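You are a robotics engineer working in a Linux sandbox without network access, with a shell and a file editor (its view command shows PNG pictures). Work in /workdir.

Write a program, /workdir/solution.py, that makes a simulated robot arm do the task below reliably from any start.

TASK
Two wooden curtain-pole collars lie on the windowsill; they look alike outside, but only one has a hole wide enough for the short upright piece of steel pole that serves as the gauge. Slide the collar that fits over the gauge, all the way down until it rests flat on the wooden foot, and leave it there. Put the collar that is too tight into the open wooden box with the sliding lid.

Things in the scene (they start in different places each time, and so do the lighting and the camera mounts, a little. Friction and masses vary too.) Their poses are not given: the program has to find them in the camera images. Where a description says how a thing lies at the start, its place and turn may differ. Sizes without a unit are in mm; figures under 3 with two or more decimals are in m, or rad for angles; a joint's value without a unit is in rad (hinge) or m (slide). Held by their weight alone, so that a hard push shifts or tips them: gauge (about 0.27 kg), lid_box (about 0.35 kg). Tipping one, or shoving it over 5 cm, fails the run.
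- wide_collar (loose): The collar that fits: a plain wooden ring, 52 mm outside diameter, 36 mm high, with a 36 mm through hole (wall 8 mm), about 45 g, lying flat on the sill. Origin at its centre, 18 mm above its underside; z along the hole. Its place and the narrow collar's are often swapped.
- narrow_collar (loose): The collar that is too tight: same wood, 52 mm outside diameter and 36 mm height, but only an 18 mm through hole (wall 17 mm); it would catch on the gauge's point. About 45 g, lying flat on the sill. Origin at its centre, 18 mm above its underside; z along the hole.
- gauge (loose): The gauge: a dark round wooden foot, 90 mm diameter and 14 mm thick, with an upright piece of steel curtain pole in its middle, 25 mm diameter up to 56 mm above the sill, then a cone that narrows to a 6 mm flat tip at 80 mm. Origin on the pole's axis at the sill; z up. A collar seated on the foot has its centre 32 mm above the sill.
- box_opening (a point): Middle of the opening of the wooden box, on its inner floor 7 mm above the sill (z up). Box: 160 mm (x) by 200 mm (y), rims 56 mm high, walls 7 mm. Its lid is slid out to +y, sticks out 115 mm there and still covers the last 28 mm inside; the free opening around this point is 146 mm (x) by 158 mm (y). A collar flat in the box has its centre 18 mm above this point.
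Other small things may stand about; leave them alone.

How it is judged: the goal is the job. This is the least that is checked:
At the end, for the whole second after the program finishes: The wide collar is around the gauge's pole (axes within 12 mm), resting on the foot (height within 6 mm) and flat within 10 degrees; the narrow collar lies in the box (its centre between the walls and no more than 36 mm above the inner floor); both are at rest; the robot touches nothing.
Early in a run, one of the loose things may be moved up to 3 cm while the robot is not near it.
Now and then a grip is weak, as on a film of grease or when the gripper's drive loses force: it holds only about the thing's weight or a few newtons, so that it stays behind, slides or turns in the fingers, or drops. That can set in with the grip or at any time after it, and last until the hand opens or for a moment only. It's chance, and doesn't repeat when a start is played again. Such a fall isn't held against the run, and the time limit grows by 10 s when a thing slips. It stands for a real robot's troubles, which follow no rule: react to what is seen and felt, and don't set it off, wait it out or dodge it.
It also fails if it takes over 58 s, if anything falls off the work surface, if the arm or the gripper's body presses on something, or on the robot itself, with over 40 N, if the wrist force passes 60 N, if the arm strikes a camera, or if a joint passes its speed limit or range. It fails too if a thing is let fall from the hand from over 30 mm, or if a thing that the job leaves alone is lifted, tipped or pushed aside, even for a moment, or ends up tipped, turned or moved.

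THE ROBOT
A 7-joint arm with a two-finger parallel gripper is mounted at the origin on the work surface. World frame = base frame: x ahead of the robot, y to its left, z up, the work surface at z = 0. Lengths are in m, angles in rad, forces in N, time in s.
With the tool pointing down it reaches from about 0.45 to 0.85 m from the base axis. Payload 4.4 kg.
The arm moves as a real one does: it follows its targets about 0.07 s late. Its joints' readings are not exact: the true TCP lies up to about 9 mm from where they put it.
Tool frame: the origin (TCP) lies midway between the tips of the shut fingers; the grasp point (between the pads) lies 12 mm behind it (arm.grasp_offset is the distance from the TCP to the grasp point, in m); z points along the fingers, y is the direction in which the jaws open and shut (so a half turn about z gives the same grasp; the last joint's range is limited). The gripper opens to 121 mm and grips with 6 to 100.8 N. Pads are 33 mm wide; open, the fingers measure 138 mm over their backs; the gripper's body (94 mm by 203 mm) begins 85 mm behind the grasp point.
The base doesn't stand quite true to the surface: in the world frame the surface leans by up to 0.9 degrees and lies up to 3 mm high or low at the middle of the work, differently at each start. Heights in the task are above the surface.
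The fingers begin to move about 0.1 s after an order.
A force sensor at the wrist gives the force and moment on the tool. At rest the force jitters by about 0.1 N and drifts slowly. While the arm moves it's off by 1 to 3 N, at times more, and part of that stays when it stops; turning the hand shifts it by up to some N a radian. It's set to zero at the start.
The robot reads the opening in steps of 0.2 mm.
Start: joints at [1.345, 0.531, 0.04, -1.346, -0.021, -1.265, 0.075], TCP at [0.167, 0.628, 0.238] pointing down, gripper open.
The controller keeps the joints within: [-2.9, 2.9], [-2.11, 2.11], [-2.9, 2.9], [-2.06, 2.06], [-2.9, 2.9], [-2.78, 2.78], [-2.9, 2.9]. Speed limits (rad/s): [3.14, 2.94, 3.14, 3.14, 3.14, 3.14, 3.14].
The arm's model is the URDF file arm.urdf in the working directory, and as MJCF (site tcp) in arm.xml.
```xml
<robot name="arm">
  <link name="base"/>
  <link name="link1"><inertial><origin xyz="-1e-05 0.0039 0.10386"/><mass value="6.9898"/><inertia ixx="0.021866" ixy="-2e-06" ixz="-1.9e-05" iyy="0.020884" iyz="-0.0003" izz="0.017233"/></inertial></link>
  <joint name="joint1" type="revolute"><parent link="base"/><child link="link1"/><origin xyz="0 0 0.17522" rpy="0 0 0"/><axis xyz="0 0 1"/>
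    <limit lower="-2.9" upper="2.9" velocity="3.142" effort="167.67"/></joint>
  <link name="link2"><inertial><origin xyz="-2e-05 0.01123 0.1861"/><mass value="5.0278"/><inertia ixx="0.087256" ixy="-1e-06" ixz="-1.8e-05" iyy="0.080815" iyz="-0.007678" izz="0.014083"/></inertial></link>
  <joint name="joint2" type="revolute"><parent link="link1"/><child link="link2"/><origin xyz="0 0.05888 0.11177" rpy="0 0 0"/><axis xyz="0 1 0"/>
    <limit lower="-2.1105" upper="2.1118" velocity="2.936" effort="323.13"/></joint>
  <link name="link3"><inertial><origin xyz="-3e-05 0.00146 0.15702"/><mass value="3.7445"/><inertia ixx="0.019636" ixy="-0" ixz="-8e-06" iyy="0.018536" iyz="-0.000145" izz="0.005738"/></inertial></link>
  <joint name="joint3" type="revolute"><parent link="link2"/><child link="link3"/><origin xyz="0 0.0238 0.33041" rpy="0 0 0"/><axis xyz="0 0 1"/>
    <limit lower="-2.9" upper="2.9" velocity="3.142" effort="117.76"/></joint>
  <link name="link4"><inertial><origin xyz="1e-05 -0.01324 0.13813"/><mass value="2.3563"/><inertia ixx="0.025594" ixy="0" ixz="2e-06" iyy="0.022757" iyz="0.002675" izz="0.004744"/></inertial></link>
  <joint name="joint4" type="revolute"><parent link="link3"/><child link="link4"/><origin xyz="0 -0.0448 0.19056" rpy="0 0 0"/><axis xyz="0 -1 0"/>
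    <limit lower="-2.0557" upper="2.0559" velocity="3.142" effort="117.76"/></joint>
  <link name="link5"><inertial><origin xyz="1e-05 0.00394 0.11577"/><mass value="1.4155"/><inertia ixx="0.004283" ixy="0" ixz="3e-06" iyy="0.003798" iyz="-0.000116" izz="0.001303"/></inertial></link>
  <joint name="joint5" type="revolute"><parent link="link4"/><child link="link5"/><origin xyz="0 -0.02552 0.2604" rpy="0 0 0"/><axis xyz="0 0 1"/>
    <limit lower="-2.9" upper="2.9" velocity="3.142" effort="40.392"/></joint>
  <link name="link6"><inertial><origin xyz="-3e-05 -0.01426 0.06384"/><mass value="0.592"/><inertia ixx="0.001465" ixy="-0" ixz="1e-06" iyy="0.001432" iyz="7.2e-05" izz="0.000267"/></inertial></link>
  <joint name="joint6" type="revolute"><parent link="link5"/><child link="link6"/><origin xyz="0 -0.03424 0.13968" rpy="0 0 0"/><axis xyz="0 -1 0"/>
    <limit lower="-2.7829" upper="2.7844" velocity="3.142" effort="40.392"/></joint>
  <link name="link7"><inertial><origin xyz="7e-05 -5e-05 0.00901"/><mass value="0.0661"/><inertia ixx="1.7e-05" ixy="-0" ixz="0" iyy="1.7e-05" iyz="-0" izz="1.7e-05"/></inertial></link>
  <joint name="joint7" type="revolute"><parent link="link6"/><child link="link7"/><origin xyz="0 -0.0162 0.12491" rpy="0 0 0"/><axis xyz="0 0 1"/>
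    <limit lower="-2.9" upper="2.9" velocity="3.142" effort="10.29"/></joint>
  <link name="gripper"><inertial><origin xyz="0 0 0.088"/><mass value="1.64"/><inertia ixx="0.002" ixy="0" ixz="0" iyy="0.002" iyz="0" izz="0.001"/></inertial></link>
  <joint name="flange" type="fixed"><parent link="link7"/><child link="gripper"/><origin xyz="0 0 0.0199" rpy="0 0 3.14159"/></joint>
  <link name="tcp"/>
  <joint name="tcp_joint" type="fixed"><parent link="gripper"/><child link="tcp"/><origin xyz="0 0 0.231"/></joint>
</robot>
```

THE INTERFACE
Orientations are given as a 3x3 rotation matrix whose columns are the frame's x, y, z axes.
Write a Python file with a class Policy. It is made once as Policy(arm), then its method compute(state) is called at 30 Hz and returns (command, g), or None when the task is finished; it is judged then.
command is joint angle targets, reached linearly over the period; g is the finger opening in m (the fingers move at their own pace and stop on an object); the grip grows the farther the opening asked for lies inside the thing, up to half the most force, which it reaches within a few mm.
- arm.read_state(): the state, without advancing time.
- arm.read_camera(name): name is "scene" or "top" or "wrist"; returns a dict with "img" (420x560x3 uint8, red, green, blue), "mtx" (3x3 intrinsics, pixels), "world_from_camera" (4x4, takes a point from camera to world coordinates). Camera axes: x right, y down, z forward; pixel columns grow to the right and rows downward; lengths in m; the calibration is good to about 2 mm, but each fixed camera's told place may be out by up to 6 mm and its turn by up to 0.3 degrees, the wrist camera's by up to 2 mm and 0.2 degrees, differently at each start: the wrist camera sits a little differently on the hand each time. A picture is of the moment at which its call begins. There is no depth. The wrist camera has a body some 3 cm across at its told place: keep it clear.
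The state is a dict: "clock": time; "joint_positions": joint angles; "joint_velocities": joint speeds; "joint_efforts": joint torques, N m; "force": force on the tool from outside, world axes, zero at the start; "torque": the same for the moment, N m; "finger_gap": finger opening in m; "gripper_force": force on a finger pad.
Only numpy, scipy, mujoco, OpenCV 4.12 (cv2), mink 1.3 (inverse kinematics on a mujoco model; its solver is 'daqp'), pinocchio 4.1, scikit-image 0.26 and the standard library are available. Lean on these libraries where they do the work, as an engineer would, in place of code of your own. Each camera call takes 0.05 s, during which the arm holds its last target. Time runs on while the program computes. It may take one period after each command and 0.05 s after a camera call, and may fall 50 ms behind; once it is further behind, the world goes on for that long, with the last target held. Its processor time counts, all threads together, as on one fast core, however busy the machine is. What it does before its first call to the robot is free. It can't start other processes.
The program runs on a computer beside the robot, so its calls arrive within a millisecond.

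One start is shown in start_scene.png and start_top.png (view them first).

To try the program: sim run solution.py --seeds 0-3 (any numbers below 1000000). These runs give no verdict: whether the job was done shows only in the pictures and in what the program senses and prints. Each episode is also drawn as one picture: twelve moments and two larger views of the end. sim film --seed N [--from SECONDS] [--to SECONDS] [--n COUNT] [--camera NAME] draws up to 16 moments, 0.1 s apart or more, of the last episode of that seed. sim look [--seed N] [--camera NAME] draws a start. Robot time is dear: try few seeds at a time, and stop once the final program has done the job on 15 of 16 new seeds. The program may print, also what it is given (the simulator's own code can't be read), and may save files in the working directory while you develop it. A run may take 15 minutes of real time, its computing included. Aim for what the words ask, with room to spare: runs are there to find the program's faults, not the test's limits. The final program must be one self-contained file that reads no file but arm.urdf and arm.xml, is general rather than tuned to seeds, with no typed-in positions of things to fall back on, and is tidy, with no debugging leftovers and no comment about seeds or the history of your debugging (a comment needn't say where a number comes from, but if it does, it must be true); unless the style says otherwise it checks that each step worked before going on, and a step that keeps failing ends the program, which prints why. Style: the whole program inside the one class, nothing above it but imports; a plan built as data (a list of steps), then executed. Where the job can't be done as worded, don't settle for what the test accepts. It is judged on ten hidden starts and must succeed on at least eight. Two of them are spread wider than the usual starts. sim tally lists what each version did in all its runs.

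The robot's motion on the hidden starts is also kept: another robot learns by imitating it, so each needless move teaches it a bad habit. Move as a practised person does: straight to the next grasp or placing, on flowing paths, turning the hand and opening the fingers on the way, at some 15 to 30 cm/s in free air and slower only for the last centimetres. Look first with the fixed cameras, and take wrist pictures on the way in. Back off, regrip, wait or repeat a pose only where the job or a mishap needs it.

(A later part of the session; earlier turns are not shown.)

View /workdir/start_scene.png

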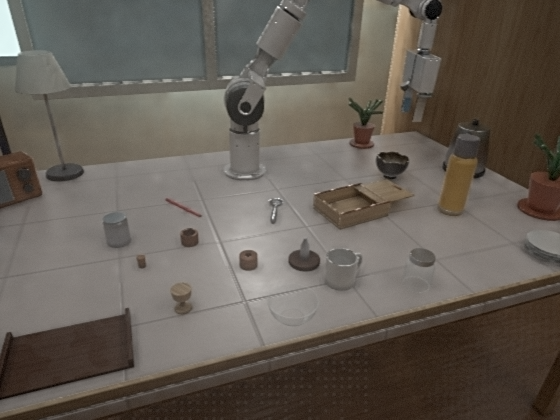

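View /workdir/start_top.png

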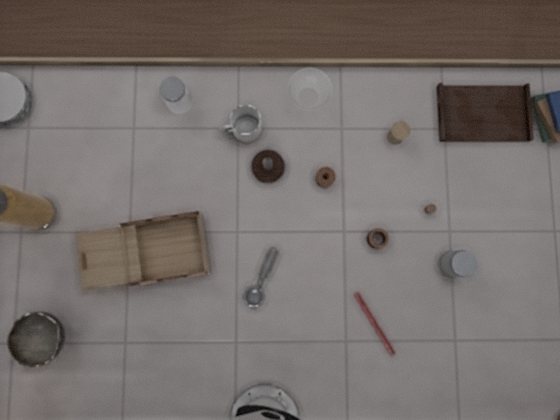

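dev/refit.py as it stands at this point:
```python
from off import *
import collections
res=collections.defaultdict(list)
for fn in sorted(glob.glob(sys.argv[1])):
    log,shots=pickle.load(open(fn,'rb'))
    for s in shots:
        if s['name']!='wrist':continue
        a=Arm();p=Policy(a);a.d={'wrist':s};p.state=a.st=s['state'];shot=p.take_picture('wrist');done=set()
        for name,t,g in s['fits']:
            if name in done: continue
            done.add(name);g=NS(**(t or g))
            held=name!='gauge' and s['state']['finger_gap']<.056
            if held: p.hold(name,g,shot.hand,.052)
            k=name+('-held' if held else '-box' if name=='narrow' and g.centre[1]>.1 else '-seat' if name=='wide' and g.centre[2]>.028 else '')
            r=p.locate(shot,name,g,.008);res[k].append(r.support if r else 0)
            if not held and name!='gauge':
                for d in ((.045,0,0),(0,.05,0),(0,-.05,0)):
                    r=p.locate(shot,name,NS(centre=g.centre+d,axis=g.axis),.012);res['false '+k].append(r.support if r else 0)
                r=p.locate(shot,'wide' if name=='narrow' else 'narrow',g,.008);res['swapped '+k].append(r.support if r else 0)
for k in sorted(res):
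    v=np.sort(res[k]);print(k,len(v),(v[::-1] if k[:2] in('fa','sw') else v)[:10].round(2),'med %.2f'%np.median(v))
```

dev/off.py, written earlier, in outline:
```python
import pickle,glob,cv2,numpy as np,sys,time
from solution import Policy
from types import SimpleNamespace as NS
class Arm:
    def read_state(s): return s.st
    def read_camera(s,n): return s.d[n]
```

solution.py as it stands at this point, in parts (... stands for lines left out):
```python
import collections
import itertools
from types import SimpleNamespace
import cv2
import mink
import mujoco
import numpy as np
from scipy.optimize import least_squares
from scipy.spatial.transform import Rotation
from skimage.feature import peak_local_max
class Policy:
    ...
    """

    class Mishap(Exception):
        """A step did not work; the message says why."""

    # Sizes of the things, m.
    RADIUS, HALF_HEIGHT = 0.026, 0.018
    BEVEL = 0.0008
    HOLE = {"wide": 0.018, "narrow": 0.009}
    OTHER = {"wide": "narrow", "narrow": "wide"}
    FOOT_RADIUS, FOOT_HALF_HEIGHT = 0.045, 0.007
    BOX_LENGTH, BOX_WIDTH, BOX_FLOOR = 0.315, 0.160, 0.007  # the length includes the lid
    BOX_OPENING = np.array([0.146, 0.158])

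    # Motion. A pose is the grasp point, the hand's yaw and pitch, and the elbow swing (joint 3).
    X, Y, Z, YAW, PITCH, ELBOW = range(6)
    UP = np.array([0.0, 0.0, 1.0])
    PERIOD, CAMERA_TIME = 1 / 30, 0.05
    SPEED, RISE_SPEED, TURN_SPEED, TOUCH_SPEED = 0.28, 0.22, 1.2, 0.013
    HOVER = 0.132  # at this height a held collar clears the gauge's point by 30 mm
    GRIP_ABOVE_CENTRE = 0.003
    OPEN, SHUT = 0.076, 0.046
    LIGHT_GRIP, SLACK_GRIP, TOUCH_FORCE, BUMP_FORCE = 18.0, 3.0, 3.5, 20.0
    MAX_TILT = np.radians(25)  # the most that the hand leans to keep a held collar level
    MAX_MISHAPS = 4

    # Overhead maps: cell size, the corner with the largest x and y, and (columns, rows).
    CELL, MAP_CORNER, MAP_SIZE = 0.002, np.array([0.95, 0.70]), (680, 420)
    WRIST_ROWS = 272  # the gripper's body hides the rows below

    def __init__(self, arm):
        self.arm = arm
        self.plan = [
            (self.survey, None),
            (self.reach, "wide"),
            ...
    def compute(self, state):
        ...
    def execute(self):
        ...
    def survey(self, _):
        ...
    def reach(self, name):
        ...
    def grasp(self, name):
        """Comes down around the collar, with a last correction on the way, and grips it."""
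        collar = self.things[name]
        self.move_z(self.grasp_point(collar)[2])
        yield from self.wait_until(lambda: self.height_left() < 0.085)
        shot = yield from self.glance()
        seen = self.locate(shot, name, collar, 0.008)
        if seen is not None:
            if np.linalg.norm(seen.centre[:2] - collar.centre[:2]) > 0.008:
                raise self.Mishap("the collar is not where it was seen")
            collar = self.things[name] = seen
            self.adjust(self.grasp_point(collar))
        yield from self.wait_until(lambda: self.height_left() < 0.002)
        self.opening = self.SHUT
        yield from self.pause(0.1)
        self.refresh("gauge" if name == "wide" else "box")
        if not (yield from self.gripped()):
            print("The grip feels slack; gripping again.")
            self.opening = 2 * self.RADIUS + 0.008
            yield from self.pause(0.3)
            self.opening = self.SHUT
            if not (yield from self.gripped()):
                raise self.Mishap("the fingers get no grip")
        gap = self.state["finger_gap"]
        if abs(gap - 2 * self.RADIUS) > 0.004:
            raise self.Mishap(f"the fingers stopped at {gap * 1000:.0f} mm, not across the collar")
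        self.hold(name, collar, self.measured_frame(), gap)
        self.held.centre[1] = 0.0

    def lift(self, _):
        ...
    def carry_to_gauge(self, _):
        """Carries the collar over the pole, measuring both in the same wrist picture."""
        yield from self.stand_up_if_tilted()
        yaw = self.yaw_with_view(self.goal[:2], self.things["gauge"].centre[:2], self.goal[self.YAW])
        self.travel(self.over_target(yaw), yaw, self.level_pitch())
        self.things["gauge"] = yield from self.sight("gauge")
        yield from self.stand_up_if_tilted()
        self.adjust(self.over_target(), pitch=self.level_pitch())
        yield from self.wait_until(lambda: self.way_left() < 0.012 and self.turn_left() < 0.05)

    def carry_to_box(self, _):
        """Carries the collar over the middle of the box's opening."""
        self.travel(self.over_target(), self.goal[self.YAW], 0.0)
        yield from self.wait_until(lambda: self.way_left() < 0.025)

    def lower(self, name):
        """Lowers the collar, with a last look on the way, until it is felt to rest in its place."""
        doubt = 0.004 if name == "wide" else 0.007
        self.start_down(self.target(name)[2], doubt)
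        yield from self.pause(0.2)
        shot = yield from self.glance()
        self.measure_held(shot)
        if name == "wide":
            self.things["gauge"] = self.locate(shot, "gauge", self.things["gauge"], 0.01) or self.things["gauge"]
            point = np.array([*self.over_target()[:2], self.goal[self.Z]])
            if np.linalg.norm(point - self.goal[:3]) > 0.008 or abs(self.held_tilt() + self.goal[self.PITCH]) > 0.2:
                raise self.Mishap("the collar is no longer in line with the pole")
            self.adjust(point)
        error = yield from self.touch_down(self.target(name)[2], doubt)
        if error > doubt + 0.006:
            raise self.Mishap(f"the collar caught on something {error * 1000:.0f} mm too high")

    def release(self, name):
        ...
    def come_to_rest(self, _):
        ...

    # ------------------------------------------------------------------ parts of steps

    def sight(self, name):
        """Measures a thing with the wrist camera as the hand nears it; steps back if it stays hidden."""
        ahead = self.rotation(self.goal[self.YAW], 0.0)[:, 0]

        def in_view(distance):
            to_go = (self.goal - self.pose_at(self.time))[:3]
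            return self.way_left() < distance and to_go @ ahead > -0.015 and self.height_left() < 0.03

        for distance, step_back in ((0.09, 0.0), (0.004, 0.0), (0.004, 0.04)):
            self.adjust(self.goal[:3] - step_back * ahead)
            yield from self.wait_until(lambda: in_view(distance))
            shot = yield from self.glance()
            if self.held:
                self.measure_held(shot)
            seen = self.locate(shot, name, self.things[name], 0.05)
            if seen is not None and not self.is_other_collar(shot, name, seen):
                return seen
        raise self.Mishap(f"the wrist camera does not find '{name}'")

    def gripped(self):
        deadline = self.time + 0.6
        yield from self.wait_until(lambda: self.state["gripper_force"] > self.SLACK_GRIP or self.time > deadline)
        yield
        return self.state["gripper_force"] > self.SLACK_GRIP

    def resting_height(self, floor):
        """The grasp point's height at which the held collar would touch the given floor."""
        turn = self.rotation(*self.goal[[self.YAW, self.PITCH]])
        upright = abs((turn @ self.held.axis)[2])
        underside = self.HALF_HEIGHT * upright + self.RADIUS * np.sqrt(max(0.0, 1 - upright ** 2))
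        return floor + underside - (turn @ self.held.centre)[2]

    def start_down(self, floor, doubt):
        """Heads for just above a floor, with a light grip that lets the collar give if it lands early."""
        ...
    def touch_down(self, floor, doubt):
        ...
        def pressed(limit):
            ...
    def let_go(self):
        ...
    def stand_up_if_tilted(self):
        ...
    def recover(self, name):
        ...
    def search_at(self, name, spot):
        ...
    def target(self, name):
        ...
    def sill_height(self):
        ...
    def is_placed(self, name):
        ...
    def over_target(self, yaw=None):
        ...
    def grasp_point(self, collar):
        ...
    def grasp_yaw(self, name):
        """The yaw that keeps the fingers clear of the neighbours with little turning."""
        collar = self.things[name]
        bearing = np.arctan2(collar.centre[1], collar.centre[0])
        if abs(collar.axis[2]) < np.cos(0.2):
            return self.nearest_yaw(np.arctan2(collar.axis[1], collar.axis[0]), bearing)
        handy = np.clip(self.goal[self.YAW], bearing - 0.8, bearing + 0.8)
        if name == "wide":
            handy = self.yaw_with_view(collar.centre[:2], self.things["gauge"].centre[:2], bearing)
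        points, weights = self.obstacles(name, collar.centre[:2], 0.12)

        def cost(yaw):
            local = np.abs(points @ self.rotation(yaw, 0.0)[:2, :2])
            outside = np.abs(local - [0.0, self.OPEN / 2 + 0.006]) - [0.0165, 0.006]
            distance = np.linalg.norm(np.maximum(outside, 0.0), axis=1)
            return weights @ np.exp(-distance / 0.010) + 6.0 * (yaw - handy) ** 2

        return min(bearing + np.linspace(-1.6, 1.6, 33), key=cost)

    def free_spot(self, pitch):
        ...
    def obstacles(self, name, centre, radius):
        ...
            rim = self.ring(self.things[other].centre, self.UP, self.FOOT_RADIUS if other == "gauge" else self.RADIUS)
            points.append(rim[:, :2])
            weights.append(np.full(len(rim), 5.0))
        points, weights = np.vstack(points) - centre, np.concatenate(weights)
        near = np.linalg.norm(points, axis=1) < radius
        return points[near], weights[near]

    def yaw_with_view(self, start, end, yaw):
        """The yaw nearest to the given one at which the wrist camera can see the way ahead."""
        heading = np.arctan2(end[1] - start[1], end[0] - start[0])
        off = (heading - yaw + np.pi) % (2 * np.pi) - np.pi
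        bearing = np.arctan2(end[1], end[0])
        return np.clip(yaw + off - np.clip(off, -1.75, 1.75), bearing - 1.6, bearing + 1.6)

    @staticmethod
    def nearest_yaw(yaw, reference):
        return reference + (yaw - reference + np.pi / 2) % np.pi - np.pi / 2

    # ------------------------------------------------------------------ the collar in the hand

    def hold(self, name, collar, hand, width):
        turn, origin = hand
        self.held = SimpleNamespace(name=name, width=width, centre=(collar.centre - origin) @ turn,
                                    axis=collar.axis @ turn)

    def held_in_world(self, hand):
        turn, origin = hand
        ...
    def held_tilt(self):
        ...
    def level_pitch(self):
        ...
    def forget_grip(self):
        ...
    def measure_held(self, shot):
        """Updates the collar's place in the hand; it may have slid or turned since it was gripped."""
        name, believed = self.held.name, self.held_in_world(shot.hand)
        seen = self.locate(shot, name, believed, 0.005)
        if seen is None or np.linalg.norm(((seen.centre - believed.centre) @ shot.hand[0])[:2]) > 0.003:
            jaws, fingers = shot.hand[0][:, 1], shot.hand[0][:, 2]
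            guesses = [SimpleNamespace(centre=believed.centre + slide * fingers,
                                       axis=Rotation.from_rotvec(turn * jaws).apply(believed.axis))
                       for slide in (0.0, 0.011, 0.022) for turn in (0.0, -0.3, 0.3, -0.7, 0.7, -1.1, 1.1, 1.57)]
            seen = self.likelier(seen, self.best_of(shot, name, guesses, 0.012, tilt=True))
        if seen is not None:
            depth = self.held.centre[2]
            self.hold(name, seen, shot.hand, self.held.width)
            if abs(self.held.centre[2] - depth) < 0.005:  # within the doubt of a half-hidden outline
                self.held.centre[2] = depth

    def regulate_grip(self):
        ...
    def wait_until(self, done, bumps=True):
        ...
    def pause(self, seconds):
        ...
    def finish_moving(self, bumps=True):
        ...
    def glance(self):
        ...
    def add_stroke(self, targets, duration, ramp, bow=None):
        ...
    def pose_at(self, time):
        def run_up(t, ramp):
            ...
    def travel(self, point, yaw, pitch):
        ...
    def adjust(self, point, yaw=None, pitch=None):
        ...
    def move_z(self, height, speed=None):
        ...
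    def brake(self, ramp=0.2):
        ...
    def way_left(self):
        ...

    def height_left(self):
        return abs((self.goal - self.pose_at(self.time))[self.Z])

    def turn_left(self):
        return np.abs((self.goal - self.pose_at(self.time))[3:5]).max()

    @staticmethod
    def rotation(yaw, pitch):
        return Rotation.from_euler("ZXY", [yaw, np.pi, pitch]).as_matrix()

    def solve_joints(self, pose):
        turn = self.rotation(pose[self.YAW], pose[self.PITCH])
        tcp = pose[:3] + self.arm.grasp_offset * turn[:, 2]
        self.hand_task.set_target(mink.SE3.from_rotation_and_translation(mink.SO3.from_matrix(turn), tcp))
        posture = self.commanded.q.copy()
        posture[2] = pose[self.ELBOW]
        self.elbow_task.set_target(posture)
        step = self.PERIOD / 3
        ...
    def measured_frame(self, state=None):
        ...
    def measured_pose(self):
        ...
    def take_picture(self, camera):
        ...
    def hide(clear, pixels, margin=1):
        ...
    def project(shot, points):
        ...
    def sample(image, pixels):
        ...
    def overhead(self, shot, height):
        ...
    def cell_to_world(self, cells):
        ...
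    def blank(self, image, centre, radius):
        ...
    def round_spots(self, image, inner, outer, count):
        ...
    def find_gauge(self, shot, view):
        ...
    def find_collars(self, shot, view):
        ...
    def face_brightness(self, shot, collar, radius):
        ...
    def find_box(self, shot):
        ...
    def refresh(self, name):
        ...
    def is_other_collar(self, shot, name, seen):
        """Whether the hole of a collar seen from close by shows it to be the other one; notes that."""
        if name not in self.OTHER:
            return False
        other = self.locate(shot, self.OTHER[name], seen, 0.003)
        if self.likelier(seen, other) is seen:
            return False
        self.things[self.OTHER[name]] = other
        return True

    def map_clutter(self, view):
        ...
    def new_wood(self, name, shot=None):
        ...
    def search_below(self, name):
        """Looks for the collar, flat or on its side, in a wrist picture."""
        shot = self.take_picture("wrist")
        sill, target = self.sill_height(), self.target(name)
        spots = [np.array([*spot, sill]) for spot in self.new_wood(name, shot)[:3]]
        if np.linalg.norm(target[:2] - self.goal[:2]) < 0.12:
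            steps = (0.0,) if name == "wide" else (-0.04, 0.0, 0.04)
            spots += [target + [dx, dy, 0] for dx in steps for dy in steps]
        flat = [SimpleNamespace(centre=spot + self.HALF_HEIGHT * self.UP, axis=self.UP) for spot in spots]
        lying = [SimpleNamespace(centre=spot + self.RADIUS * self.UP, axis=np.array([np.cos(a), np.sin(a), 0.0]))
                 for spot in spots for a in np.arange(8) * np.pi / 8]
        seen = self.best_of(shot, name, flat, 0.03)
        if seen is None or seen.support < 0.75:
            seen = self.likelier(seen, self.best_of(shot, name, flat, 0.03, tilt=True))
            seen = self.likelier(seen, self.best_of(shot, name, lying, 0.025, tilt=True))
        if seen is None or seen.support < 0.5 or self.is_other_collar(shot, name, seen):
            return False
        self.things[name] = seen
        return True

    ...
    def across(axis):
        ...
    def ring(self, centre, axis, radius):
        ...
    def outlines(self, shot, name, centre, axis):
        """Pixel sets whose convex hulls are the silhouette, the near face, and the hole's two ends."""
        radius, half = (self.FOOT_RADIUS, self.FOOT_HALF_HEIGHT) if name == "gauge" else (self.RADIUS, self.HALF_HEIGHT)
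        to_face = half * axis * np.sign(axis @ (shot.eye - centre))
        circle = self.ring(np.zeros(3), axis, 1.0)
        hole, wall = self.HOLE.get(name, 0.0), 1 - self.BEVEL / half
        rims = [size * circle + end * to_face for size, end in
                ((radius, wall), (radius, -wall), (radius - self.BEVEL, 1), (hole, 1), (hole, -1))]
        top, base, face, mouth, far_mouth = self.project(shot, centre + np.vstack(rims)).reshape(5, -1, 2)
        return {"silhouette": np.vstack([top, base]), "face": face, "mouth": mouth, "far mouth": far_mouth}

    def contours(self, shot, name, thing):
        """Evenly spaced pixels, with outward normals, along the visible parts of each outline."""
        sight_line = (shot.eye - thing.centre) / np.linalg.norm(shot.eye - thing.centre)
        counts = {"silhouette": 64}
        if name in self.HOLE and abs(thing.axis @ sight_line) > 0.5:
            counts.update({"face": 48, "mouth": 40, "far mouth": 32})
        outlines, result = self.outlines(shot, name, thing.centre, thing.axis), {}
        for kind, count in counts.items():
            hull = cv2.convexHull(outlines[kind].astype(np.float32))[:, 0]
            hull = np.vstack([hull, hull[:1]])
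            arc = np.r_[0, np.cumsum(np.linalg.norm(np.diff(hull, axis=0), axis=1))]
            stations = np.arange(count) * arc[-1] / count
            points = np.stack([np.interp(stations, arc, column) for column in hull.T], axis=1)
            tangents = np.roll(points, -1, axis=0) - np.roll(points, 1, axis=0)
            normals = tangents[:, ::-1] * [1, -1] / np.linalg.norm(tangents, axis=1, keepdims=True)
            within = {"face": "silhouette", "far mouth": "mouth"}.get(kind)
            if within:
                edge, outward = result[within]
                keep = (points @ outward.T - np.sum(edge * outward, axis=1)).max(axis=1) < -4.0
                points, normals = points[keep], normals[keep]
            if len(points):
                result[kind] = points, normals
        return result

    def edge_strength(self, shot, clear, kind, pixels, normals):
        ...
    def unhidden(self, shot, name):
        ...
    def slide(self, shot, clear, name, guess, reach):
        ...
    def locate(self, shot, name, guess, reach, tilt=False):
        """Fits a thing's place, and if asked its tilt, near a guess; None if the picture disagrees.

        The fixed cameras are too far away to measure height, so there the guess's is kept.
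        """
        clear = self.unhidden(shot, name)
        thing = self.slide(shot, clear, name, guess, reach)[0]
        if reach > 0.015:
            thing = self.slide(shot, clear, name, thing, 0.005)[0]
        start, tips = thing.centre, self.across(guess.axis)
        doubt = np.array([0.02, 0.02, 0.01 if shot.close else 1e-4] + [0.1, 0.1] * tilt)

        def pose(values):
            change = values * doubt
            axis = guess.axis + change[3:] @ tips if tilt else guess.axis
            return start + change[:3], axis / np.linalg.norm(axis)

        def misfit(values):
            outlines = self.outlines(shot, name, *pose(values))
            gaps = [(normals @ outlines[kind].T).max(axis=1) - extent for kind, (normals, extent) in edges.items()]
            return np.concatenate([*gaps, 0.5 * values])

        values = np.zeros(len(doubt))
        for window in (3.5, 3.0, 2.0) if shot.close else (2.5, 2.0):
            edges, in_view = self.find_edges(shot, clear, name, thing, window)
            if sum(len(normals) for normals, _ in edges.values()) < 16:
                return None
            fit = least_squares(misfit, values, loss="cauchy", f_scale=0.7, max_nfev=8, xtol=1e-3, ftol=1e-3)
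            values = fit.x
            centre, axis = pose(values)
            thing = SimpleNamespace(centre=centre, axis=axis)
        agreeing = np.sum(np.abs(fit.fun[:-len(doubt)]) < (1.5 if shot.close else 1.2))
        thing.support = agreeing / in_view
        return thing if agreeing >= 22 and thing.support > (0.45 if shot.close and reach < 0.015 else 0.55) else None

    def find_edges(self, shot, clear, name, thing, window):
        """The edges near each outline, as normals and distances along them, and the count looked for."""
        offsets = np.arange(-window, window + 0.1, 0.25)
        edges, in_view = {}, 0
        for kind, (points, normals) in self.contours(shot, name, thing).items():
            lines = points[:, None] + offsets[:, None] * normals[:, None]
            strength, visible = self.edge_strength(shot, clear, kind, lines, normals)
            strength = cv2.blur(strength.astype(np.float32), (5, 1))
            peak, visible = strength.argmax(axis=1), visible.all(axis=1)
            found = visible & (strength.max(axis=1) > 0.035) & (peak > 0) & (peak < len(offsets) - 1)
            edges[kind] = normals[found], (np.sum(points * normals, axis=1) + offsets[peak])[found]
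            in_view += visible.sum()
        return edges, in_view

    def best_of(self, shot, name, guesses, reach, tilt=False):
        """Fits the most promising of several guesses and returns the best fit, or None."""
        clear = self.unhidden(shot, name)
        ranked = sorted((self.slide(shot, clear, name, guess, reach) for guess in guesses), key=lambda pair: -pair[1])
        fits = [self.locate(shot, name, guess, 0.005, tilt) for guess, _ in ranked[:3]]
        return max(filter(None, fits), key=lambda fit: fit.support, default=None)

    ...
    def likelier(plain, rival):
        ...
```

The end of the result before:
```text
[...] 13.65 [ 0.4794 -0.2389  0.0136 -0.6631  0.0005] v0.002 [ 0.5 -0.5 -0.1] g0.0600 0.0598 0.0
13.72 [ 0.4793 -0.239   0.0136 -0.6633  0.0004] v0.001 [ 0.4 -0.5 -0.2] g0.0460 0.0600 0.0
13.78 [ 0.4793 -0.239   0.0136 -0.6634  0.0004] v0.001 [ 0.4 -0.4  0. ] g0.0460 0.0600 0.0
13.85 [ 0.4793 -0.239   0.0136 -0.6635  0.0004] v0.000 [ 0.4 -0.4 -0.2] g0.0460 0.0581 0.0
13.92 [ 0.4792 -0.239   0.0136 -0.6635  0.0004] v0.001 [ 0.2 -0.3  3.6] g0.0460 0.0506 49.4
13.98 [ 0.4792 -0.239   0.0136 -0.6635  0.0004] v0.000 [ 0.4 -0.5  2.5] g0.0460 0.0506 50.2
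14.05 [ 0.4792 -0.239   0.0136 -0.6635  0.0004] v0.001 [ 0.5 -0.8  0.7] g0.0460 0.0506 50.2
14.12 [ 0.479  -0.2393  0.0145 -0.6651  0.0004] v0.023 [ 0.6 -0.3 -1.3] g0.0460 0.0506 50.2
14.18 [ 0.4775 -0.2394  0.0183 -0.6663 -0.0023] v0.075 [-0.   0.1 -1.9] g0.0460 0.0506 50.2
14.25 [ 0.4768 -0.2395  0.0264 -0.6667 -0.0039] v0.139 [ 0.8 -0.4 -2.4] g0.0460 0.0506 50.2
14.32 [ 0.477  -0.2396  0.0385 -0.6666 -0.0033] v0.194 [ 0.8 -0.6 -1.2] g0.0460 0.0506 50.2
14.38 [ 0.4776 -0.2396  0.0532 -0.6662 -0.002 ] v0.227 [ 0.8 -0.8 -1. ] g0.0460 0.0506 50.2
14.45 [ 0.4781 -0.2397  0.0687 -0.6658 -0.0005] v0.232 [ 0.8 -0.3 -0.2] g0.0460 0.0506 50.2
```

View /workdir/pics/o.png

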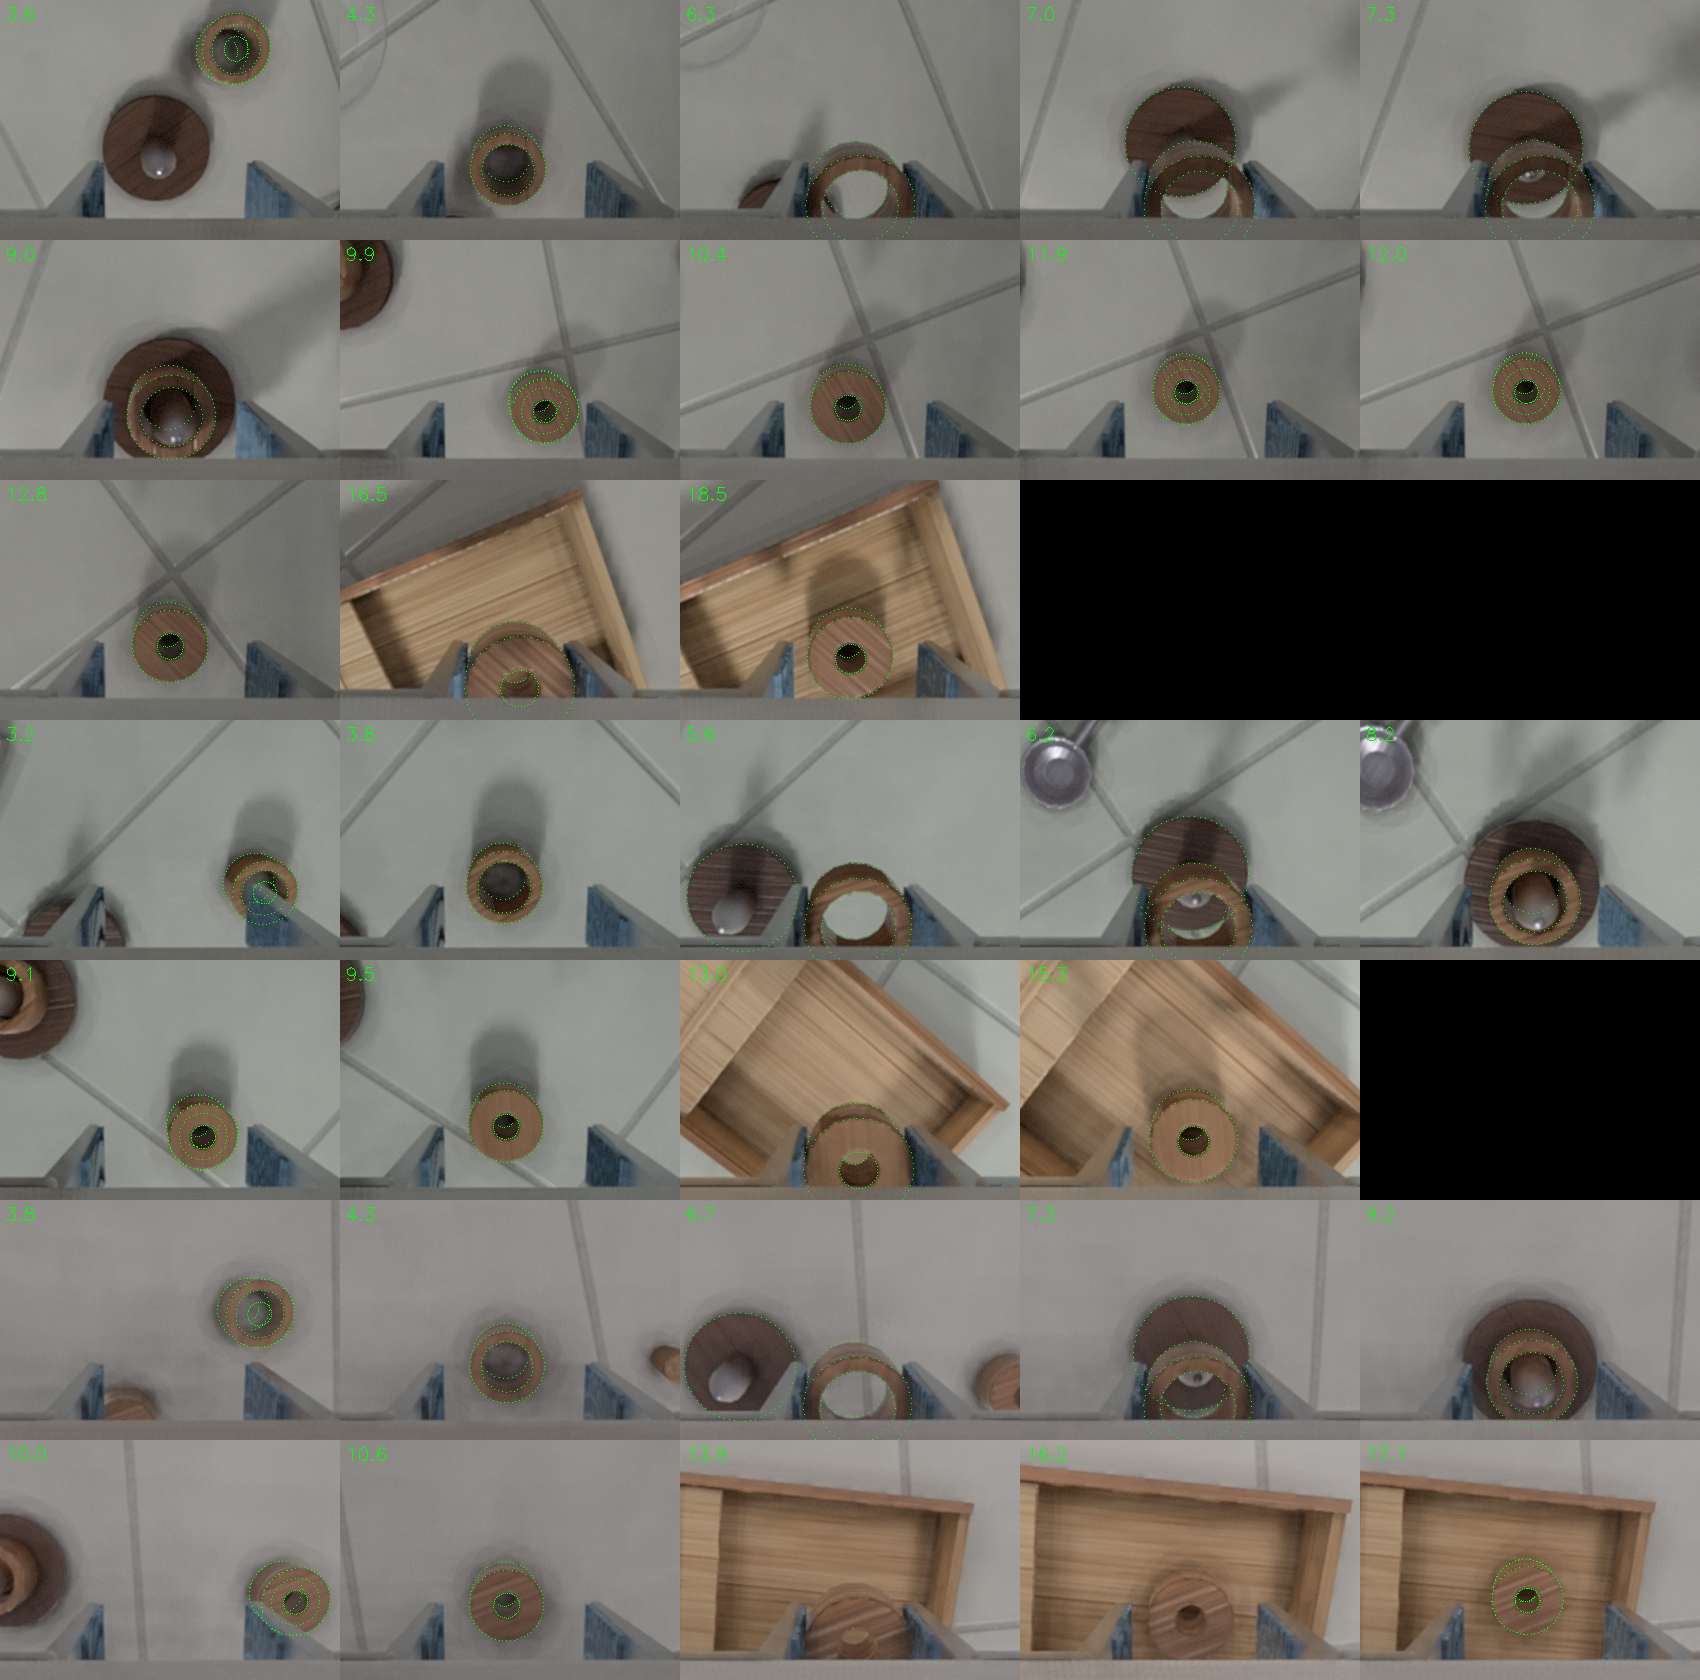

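```bash
cd /workdir; (cat solution.py; cat <<'E'

import pickle
Base=Policy
class Policy(Base):
    def __init__(s,arm):
        Base.__init__(s,arm); s.plan=[(s.survey,None),(s.reach,'wide'),(s.feel,'wide'),(s.reach,'narrow'),(s.feel,'narrow')]
    def feel(s,name):
        c=s.things[name]; zs=[c.centre[2]]; shots=[]
        for z in (0.125,0.09,0.06,0.035):
            s.move_z(z); yield from s.finish_moving(); yield from s.pause(.1)
            st=s.arm.read_state();shots.append(dict(s.arm.read_camera('wrist'),state=st))
            c=s.locate(s.take_picture('wrist'),name,c,.008) or c; zs.append(c.centre[2])
        s.move_z(c.centre[2]+.008); yield from s.finish_moving(); yield from s.pause(.2)
        f=s.state['force'][2]; s.add_stroke({2:c.centre[2]-.012},2.5,.1)
        yield from s.wait_until(lambda: s.state['force'][2]-f>2 or not s.strokes,bumps=False)
        s.strokes=[]; z=s.measured_pose()[2]; s.goal[2]=z; true=z-s.arm.grasp_offset+.018
        print(name,'centre by touch %.4f'%true,'seen minus that, mm',np.round((np.array(zs)-true)*1e3,1))
        pickle.dump((name,c.centre,true,shots),open('/workdir/data/cal_%s_%d.pkl'%(name,c.centre[0]*1e5),'wb'))
        s.move_z(s.HOVER); yield from s.wait_until(lambda:s.height_left()<.02,bumps=False)
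E
) > dev/cal.py; sim run dev/cal.py --seeds 4-7 | grep -v drawn
```

```text
seed 4: ran (19.12 s, 0.07 s of it while the program computed)
  peaks (forces smoothed over 0.04 s; joint_speed as a share of its limit): {'wrist_N': 12.99, 'joint_speed': 0.22}
  printed:
    wide centre by touch 0.0266 seen minus that, mm [-7.7 -6.6 -6.4 -7.1 -7.8]
    narrow centre by touch 0.0259 seen minus that, mm [-6.8 -6.8 -6.1 -7.5 -6.1]
    Done at 17.8 s: the wide collar is on the gauge, the narrow one in the box.
seed 5: ran (19.86 s, 0.07 s of it while the program computed)
  peaks (forces smoothed over 0.04 s; joint_speed as a share of its limit): {'wrist_N': 12.38, 'joint_speed': 0.23}
  printed:
    wide centre by touch 0.0211 seen minus that, mm [-8.9 -9.  -6.1 -4.8 -3.9]
    narrow centre by touch 0.0189 seen minus that, mm [ -9.9 -10.4  -8.5  -6.8  -5.1]
    Done at 18.6 s: the wide collar is on the gauge, the narrow one in the box.
seed 6: ran (20.27 s, 0.08 s of it while the program computed)
  peaks (forces smoothed over 0.04 s; joint_speed as a share of its limit): {'wrist_N': 13.7, 'joint_speed': 0.19}
  printed:
    wide centre by touch 0.0239 seen minus that, mm [-5.4 -4.  -3.2 -2.  -0.6]
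    narrow centre by touch 0.0241 seen minus that, mm [-5.1 -3.6 -3.3 -0.7 -1.6]
    Done at 19.0 s: the wide collar is on the gauge, the narrow one in the box.
seed 7: ran (19.93 s, 0.08 s of it while the program computed)
  peaks (forces smoothed over 0.04 s; joint_speed as a share of its limit): {'wrist_N': 10.37, 'joint_speed': 0.22}
  printed:
    wide centre by touch 0.0240 seen minus that, mm [-5.5 -5.9 -4.8 -3.9 -5.1]
    narrow centre by touch 0.0239 seen minus that, mm [-5.5 -6.  -6.  -5.4 -2.5]
    Done at 18.6 s: the wide collar is on the gauge, the narrow one in the box.
4 run
```

```bash
cd /workdir; cat > dev/ed.py <<'E'
s=open('/workdir/solution.py').read()
def rep(a,b):
    global s
    assert s.count(a)==1,(s.count(a),a)
    s=s.replace(a,b)
def between(a,b,new):
    global s
    i=s.index(a);j=s.index(b,i);s=s[:i]+new+s[j:]
def save(): open('/workdir/solution.py','w').write(s)
E
cd dev; python3 - <<'E'
from ed import *
rep('GRIP_ABOVE_CENTRE = 0.003','GRIP_ABOVE_CENTRE = 0.004')
rep('''    BEVEL = 0.0008
''','''    BEVEL = 0.0008
    APPARENT_SIZE = 0.98  # outlines show this much smaller than they are, as measured by touch
''')
rep('self.ring(np.zeros(3), axis, 1.0)','self.ring(np.zeros(3), axis, self.APPARENT_SIZE)')
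between('    def gripped','    def resting_height','''    def gripped(self):
        def firm():
            return self.state["gripper_force"] > self.SLACK_GRIP and self.state["finger_gap"] < 2 * self.RADIUS + 0.003

        deadline = self.time + 0.7
        yield from self.wait_until(lambda: firm() or self.time > deadline)
        yield
        return firm()

''')
rep('''        if name not in self.OTHER:
            return False
''','''        if name not in self.OTHER or abs(seen.axis[2]) < 0.9:
            return False
        face = self.project(shot, self.ring(seen.centre + self.HALF_HEIGHT * self.UP, self.UP, 0.02))
        if self.sample(shot.clear, face[None]).mean() < 0.8:
            return False
''')
rep('''        yaw = self.yaw_with_view(self.goal[:2], self.things["gauge"].centre[:2], self.goal[self.YAW])
''','''        yaw = self.easy_yaw(self.goal[self.YAW], self.target("wide"))
''')
rep('''        self.travel(self.over_target(), self.goal[self.YAW], 0.0)
''','''        yaw = self.easy_yaw(self.goal[self.YAW], self.target("narrow"))
        self.travel(self.over_target(yaw), yaw, 0.0)
''')
between('        handy = np.clip(self.goal','        points, weights = self.obstacles(name','''        handy = self.goal[self.YAW]
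        if name == "wide":
            # Best is a yaw at which the wrist camera will see the gauge coming.
            heading = np.arctan2(*(self.things["gauge"].centre - collar.centre)[1::-1])
            off = (heading - bearing + np.pi) % (2 * np.pi) - np.pi
            handy = bearing + off - np.clip(off, -1.7, 1.7)
        handy = self.easy_yaw(handy, collar.centre, 0.9)
''')
between('    def yaw_with_view','    @staticmethod\n    def nearest_yaw','''    @staticmethod
    def easy_yaw(yaw, point, limit=1.6):
        """The nearest yaw that leaves the last joint well within its range at a point."""
        bearing = np.arctan2(point[1], point[0])
        return np.clip(yaw, bearing - limit, bearing + limit)

''')
between('        ahead = self.rotation(self.goal','        for distance, step_back','''        def in_view(distance):
            pose = self.pose_at(self.time)
            ahead = (self.goal - pose)[:3] @ self.rotation(pose[self.YAW], 0.0)[:, 0]
            return self.way_left() < distance and ahead > -0.015 and self.height_left() < 0.03

''')
rep('step_back * ahead)','step_back * self.rotation(self.goal[self.YAW], 0.0)[:, 0])')
rep('''        if error > doubt + 0.006:''','''        if error > (0.01 if name == "wide" else 0.03):''')
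between('            jaws, fingers = shot','        if seen is not None:\n            depth','''            jaws, fingers = shot.hand[0][:, 1], shot.hand[0][:, 2]
            exact = name == "wide"  # the tilt only matters on the pole
            turns = (0.0, -0.3, 0.3, -0.7, 0.7, -1.1, 1.1, 1.57) if exact else (0.0,)
            guesses = [SimpleNamespace(centre=believed.centre + slide * fingers,
                                       axis=Rotation.from_rotvec(turn * jaws).apply(believed.axis))
                       for slide in (0.0, 0.011, 0.022) for turn in turns]
            seen = self.likelier(seen, self.best_of(shot, name, guesses, 0.012, exact, fits=3 if exact else 1))
''')
rep('def best_of(self, shot, name, guesses, reach, tilt=False):','def best_of(self, shot, name, guesses, reach, tilt=False, fits=3):')
rep('''        fits = [self.locate(shot, name, guess, 0.005, tilt) for guess, _ in ranked[:3]]
        return max(filter(None, fits), key=lambda fit: fit.support, default=None)''','''        found = [self.locate(shot, name, guess, 0.005, tilt) for guess, _ in ranked[:fits]]
        return max(filter(None, found), key=lambda thing: thing.support, default=None)''')
between('        agreeing = np.sum(np.abs(fit.fun','    def find_edges','''        agrees = np.abs(fit.fun[:-len(doubt)]) < (1.5 if shot.close else 1.2)
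        kinds = np.repeat(list(edges), [len(normals) for normals, _ in edges.values()])
        thing.support = agrees.sum() / in_view
        # On wood of its own colour a collar has little outline, but a whole dark hole is proof enough.
        whole_hole = np.sum(agrees[kinds == "mouth"]) >= 0.8 * self.EDGE_POINTS["mouth"]
        enough = thing.support > (0.45 if shot.close and reach < 0.015 else 0.55)
        return thing if whole_hole or (enough and agrees.sum() >= 22) else None

''')
between('        counts = {"silhouette": 64}','            hull = cv2.convexHull(outlines','''        shows_hole = name in self.HOLE and abs(thing.axis @ sight_line) > 0.5
        outlines, result = self.outlines(shot, name, thing.centre, thing.axis), {}
        for kind in self.EDGE_POINTS if shows_hole else ["silhouette"]:
            count = self.EDGE_POINTS[kind]
''')
rep('''    WRIST_ROWS =''','''    EDGE_POINTS = {"silhouette": 64, "face": 48, "mouth": 40, "far mouth": 32}
    WRIST_ROWS =''')
rep('seen is None or seen.support < 0.5 or self','seen is None or self')
save()
E
cd ..; python3 dev/refit.py 'data/[ab]_*'; cat > dev/recal.py <<'E'
from off import *
for fn in sorted(glob.glob('data/cal_*')):
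    name,c,true,shots=pickle.load(open(fn,'rb'));o=[]
    for s in shots:
        a=Arm();p=Policy(a);a.d={'wrist':s};p.state=a.st=s['state'];shot=p.take_picture('wrist')
        t=p.locate(shot,name,NS(centre=c+[0,0,.003],axis=p.UP),.008);o.append((t.centre[2]-true)*1e3)
    print(name,np.round(o,1))
E
python3 dev/recal.py; python3 dev/off.py | cut -c1-120 | awk '{print $1,$2,$3,$8,$9,$10,$11,$13,$14,$15,$16}' | head -30
```

```text
false narrow 87 [0 0 0 0 0 0 0 0 0 0] med 0.00
false narrow-box 36 [0 0 0 0 0 0 0 0 0 0] med 0.00
false wide 87 [0 0 0 0 0 0 0 0 0 0] med 0.00
false wide-seat 30 [0 0 0 0 0 0 0 0 0 0] med 0.00
gauge 21 [0.   0.86 0.87 0.97 0.97 0.97 0.98 0.98 1.   1.  ] med 1.00
narrow 29 [0.46 0.56 0.57 0.58 0.59 0.79 0.8  0.81 0.82 0.83] med 0.86
narrow-box 12 [0.   0.5  0.58 0.64 0.66 0.71 0.83 0.84 0.84 0.86] med 0.77
narrow-held 10 [0.49 0.5  0.52 0.56 0.56 0.66 0.68 0.72 0.77 0.8 ] med 0.61
swapped narrow 29 [0.9  0.86 0.85 0.82 0.81 0.71 0.66 0.61 0.6  0.58] med 0.56
swapped narrow-box 12 [0.48 0.47 0.46 0.   0.   0.   0.   0.   0.   0.  ] med 0.00
swapped wide 29 [0.93 0.93 0.91 0.89 0.88 0.86 0.85 0.84 0.82 0.66] med 0.64
swapped wide-seat 10 [0.56 0.52 0.52 0.51 0.49 0.   0.   0.   0.   0.  ] med 0.25
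wide 29 [0.   0.46 0.49 0.49 0.52 0.54 0.55 0.57 0.61 0.66] med 0.78
wide-held 21 [0.62 0.62 0.65 0.65 0.66 0.66 0.66 0.69 0.74 0.74] med 0.75
wide-seat 10 [0.59 0.66 0.68 0.69 0.71 0.72 0.73 0.74 0.75 0.84] med 0.72
narrow [1.9 1.8 4.1 2. ]
narrow [-3.7 -2.9 -2.3 -0.8]
narrow [-0.5 -1.  -0.3  0.7]
narrow [-0.7 -0.8 -3.4 -1.8]
wide [-0.9 -1.7 -2.8 -4.9]
wide [ 0.   0.5  0.4 -1.5]
wide [1.4 2.  3.1 3.5]
wide [-2.6 -1.3  1.   0.7]
0 0.17s g1.00 s0.98 h0.58 w1.06] [0.53 s1.00 h0.42 w0.77] [0.73
1 0.15s g0.97 s0.92 h0.50 w0.68] [0.37 s0.98 h0.52 w1.05] [0.79
2 0.15s g0.88 s0.83 h0.35 w1.09] [0.41 s0.94 h0.50 w0.66] [0.80
3 0.14s g1.00 s1.00 h0.46 w1.05] [0.42 s0.98 h0.27 w0.82] [0.75
4 0.15s g1.00 s0.95 h0.53 w1.08] [0.60 s0.95 h0.34 w0.75] [0.80
5 0.16s g1.00 s0.77 h0.44 w1.07] [0.66 s1.00 h0.52 w0.73] [0.81
6 0.15s g0.88 s0.86 h0.47 w1.04] [0.61 s0.97 h0.34 w0.82] [0.77
7 0.14s g1.00 s0.92 h0.54 w1.06] [0.60 s1.00 h0.38 w0.78] [0.78
8 0.15s g1.00 s1.00 h0.41 w1.08] [0.37 s1.00 h0.29 w0.85] [0.76
9 0.14s g1.00 s1.00 h0.47 w1.07] [0.49 s0.86 h0.36 w0.80] [0.78
10 0.13s g1.00 s1.00 h0.49 w1.08] [0.53 s0.97 h0.43 w0.78] [0.82
11 0.13s g1.00 s0.91 h0.48 w1.04] [0.50 s0.81 h0.51 w0.71] [0.79
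12 0.15s g1.00 s1.00 h0.57 w1.10] [0.59 s1.00 h0.44 w0.78] [0.77
13 0.13s g1.00 s1.00 h0.34 w1.06] [0.54 s0.80 h0.36 w0.78] [0.78
14 0.13s g1.00 s1.00 h0.38 w1.05] [0.38 s0.92 h0.37 w0.79] [0.81
15 0.14s g1.00 s1.00 h0.49 w1.07] [0.42 s0.98 h0.38 w0.74] [0.79
16 0.14s g1.00 s0.83 h0.60 w0.73] [0.59 s1.00 h0.45 w1.06] [0.79
17 0.13s g1.00 s1.00 h0.37 w1.04] [0.38 s0.92 h0.35 w0.79] [0.73
18 0.14s g1.00 s0.92 h0.45 w1.07] [0.47 s1.00 h0.35 w0.85] [0.82
19 0.16s g1.00 s1.00 h0.50 w1.05] [0.57 s0.95 h0.32 w0.79] [0.73
20 0.15s g0.72 s0.91 h0.53 w1.08] [0.44 s0.81 h0.53 w0.72] [0.73
21 0.16s g1.00 s0.88 h0.44 w1.07] [0.61 s0.86 h0.43 w0.76] [0.79
22 0.14s g1.00 s0.95 h0.35 w1.03] [0.79 s0.61 h-0.02 w1.11] [0.54
23 0.15s g1.00 s1.00 h0.56 w1.06] [0.59 s1.00 h0.39 w0.77] [0.78
24 0.15s g1.00 s0.98 h0.39 w0.71] [0.44 s1.00 h0.34 w1.04] [0.72
```

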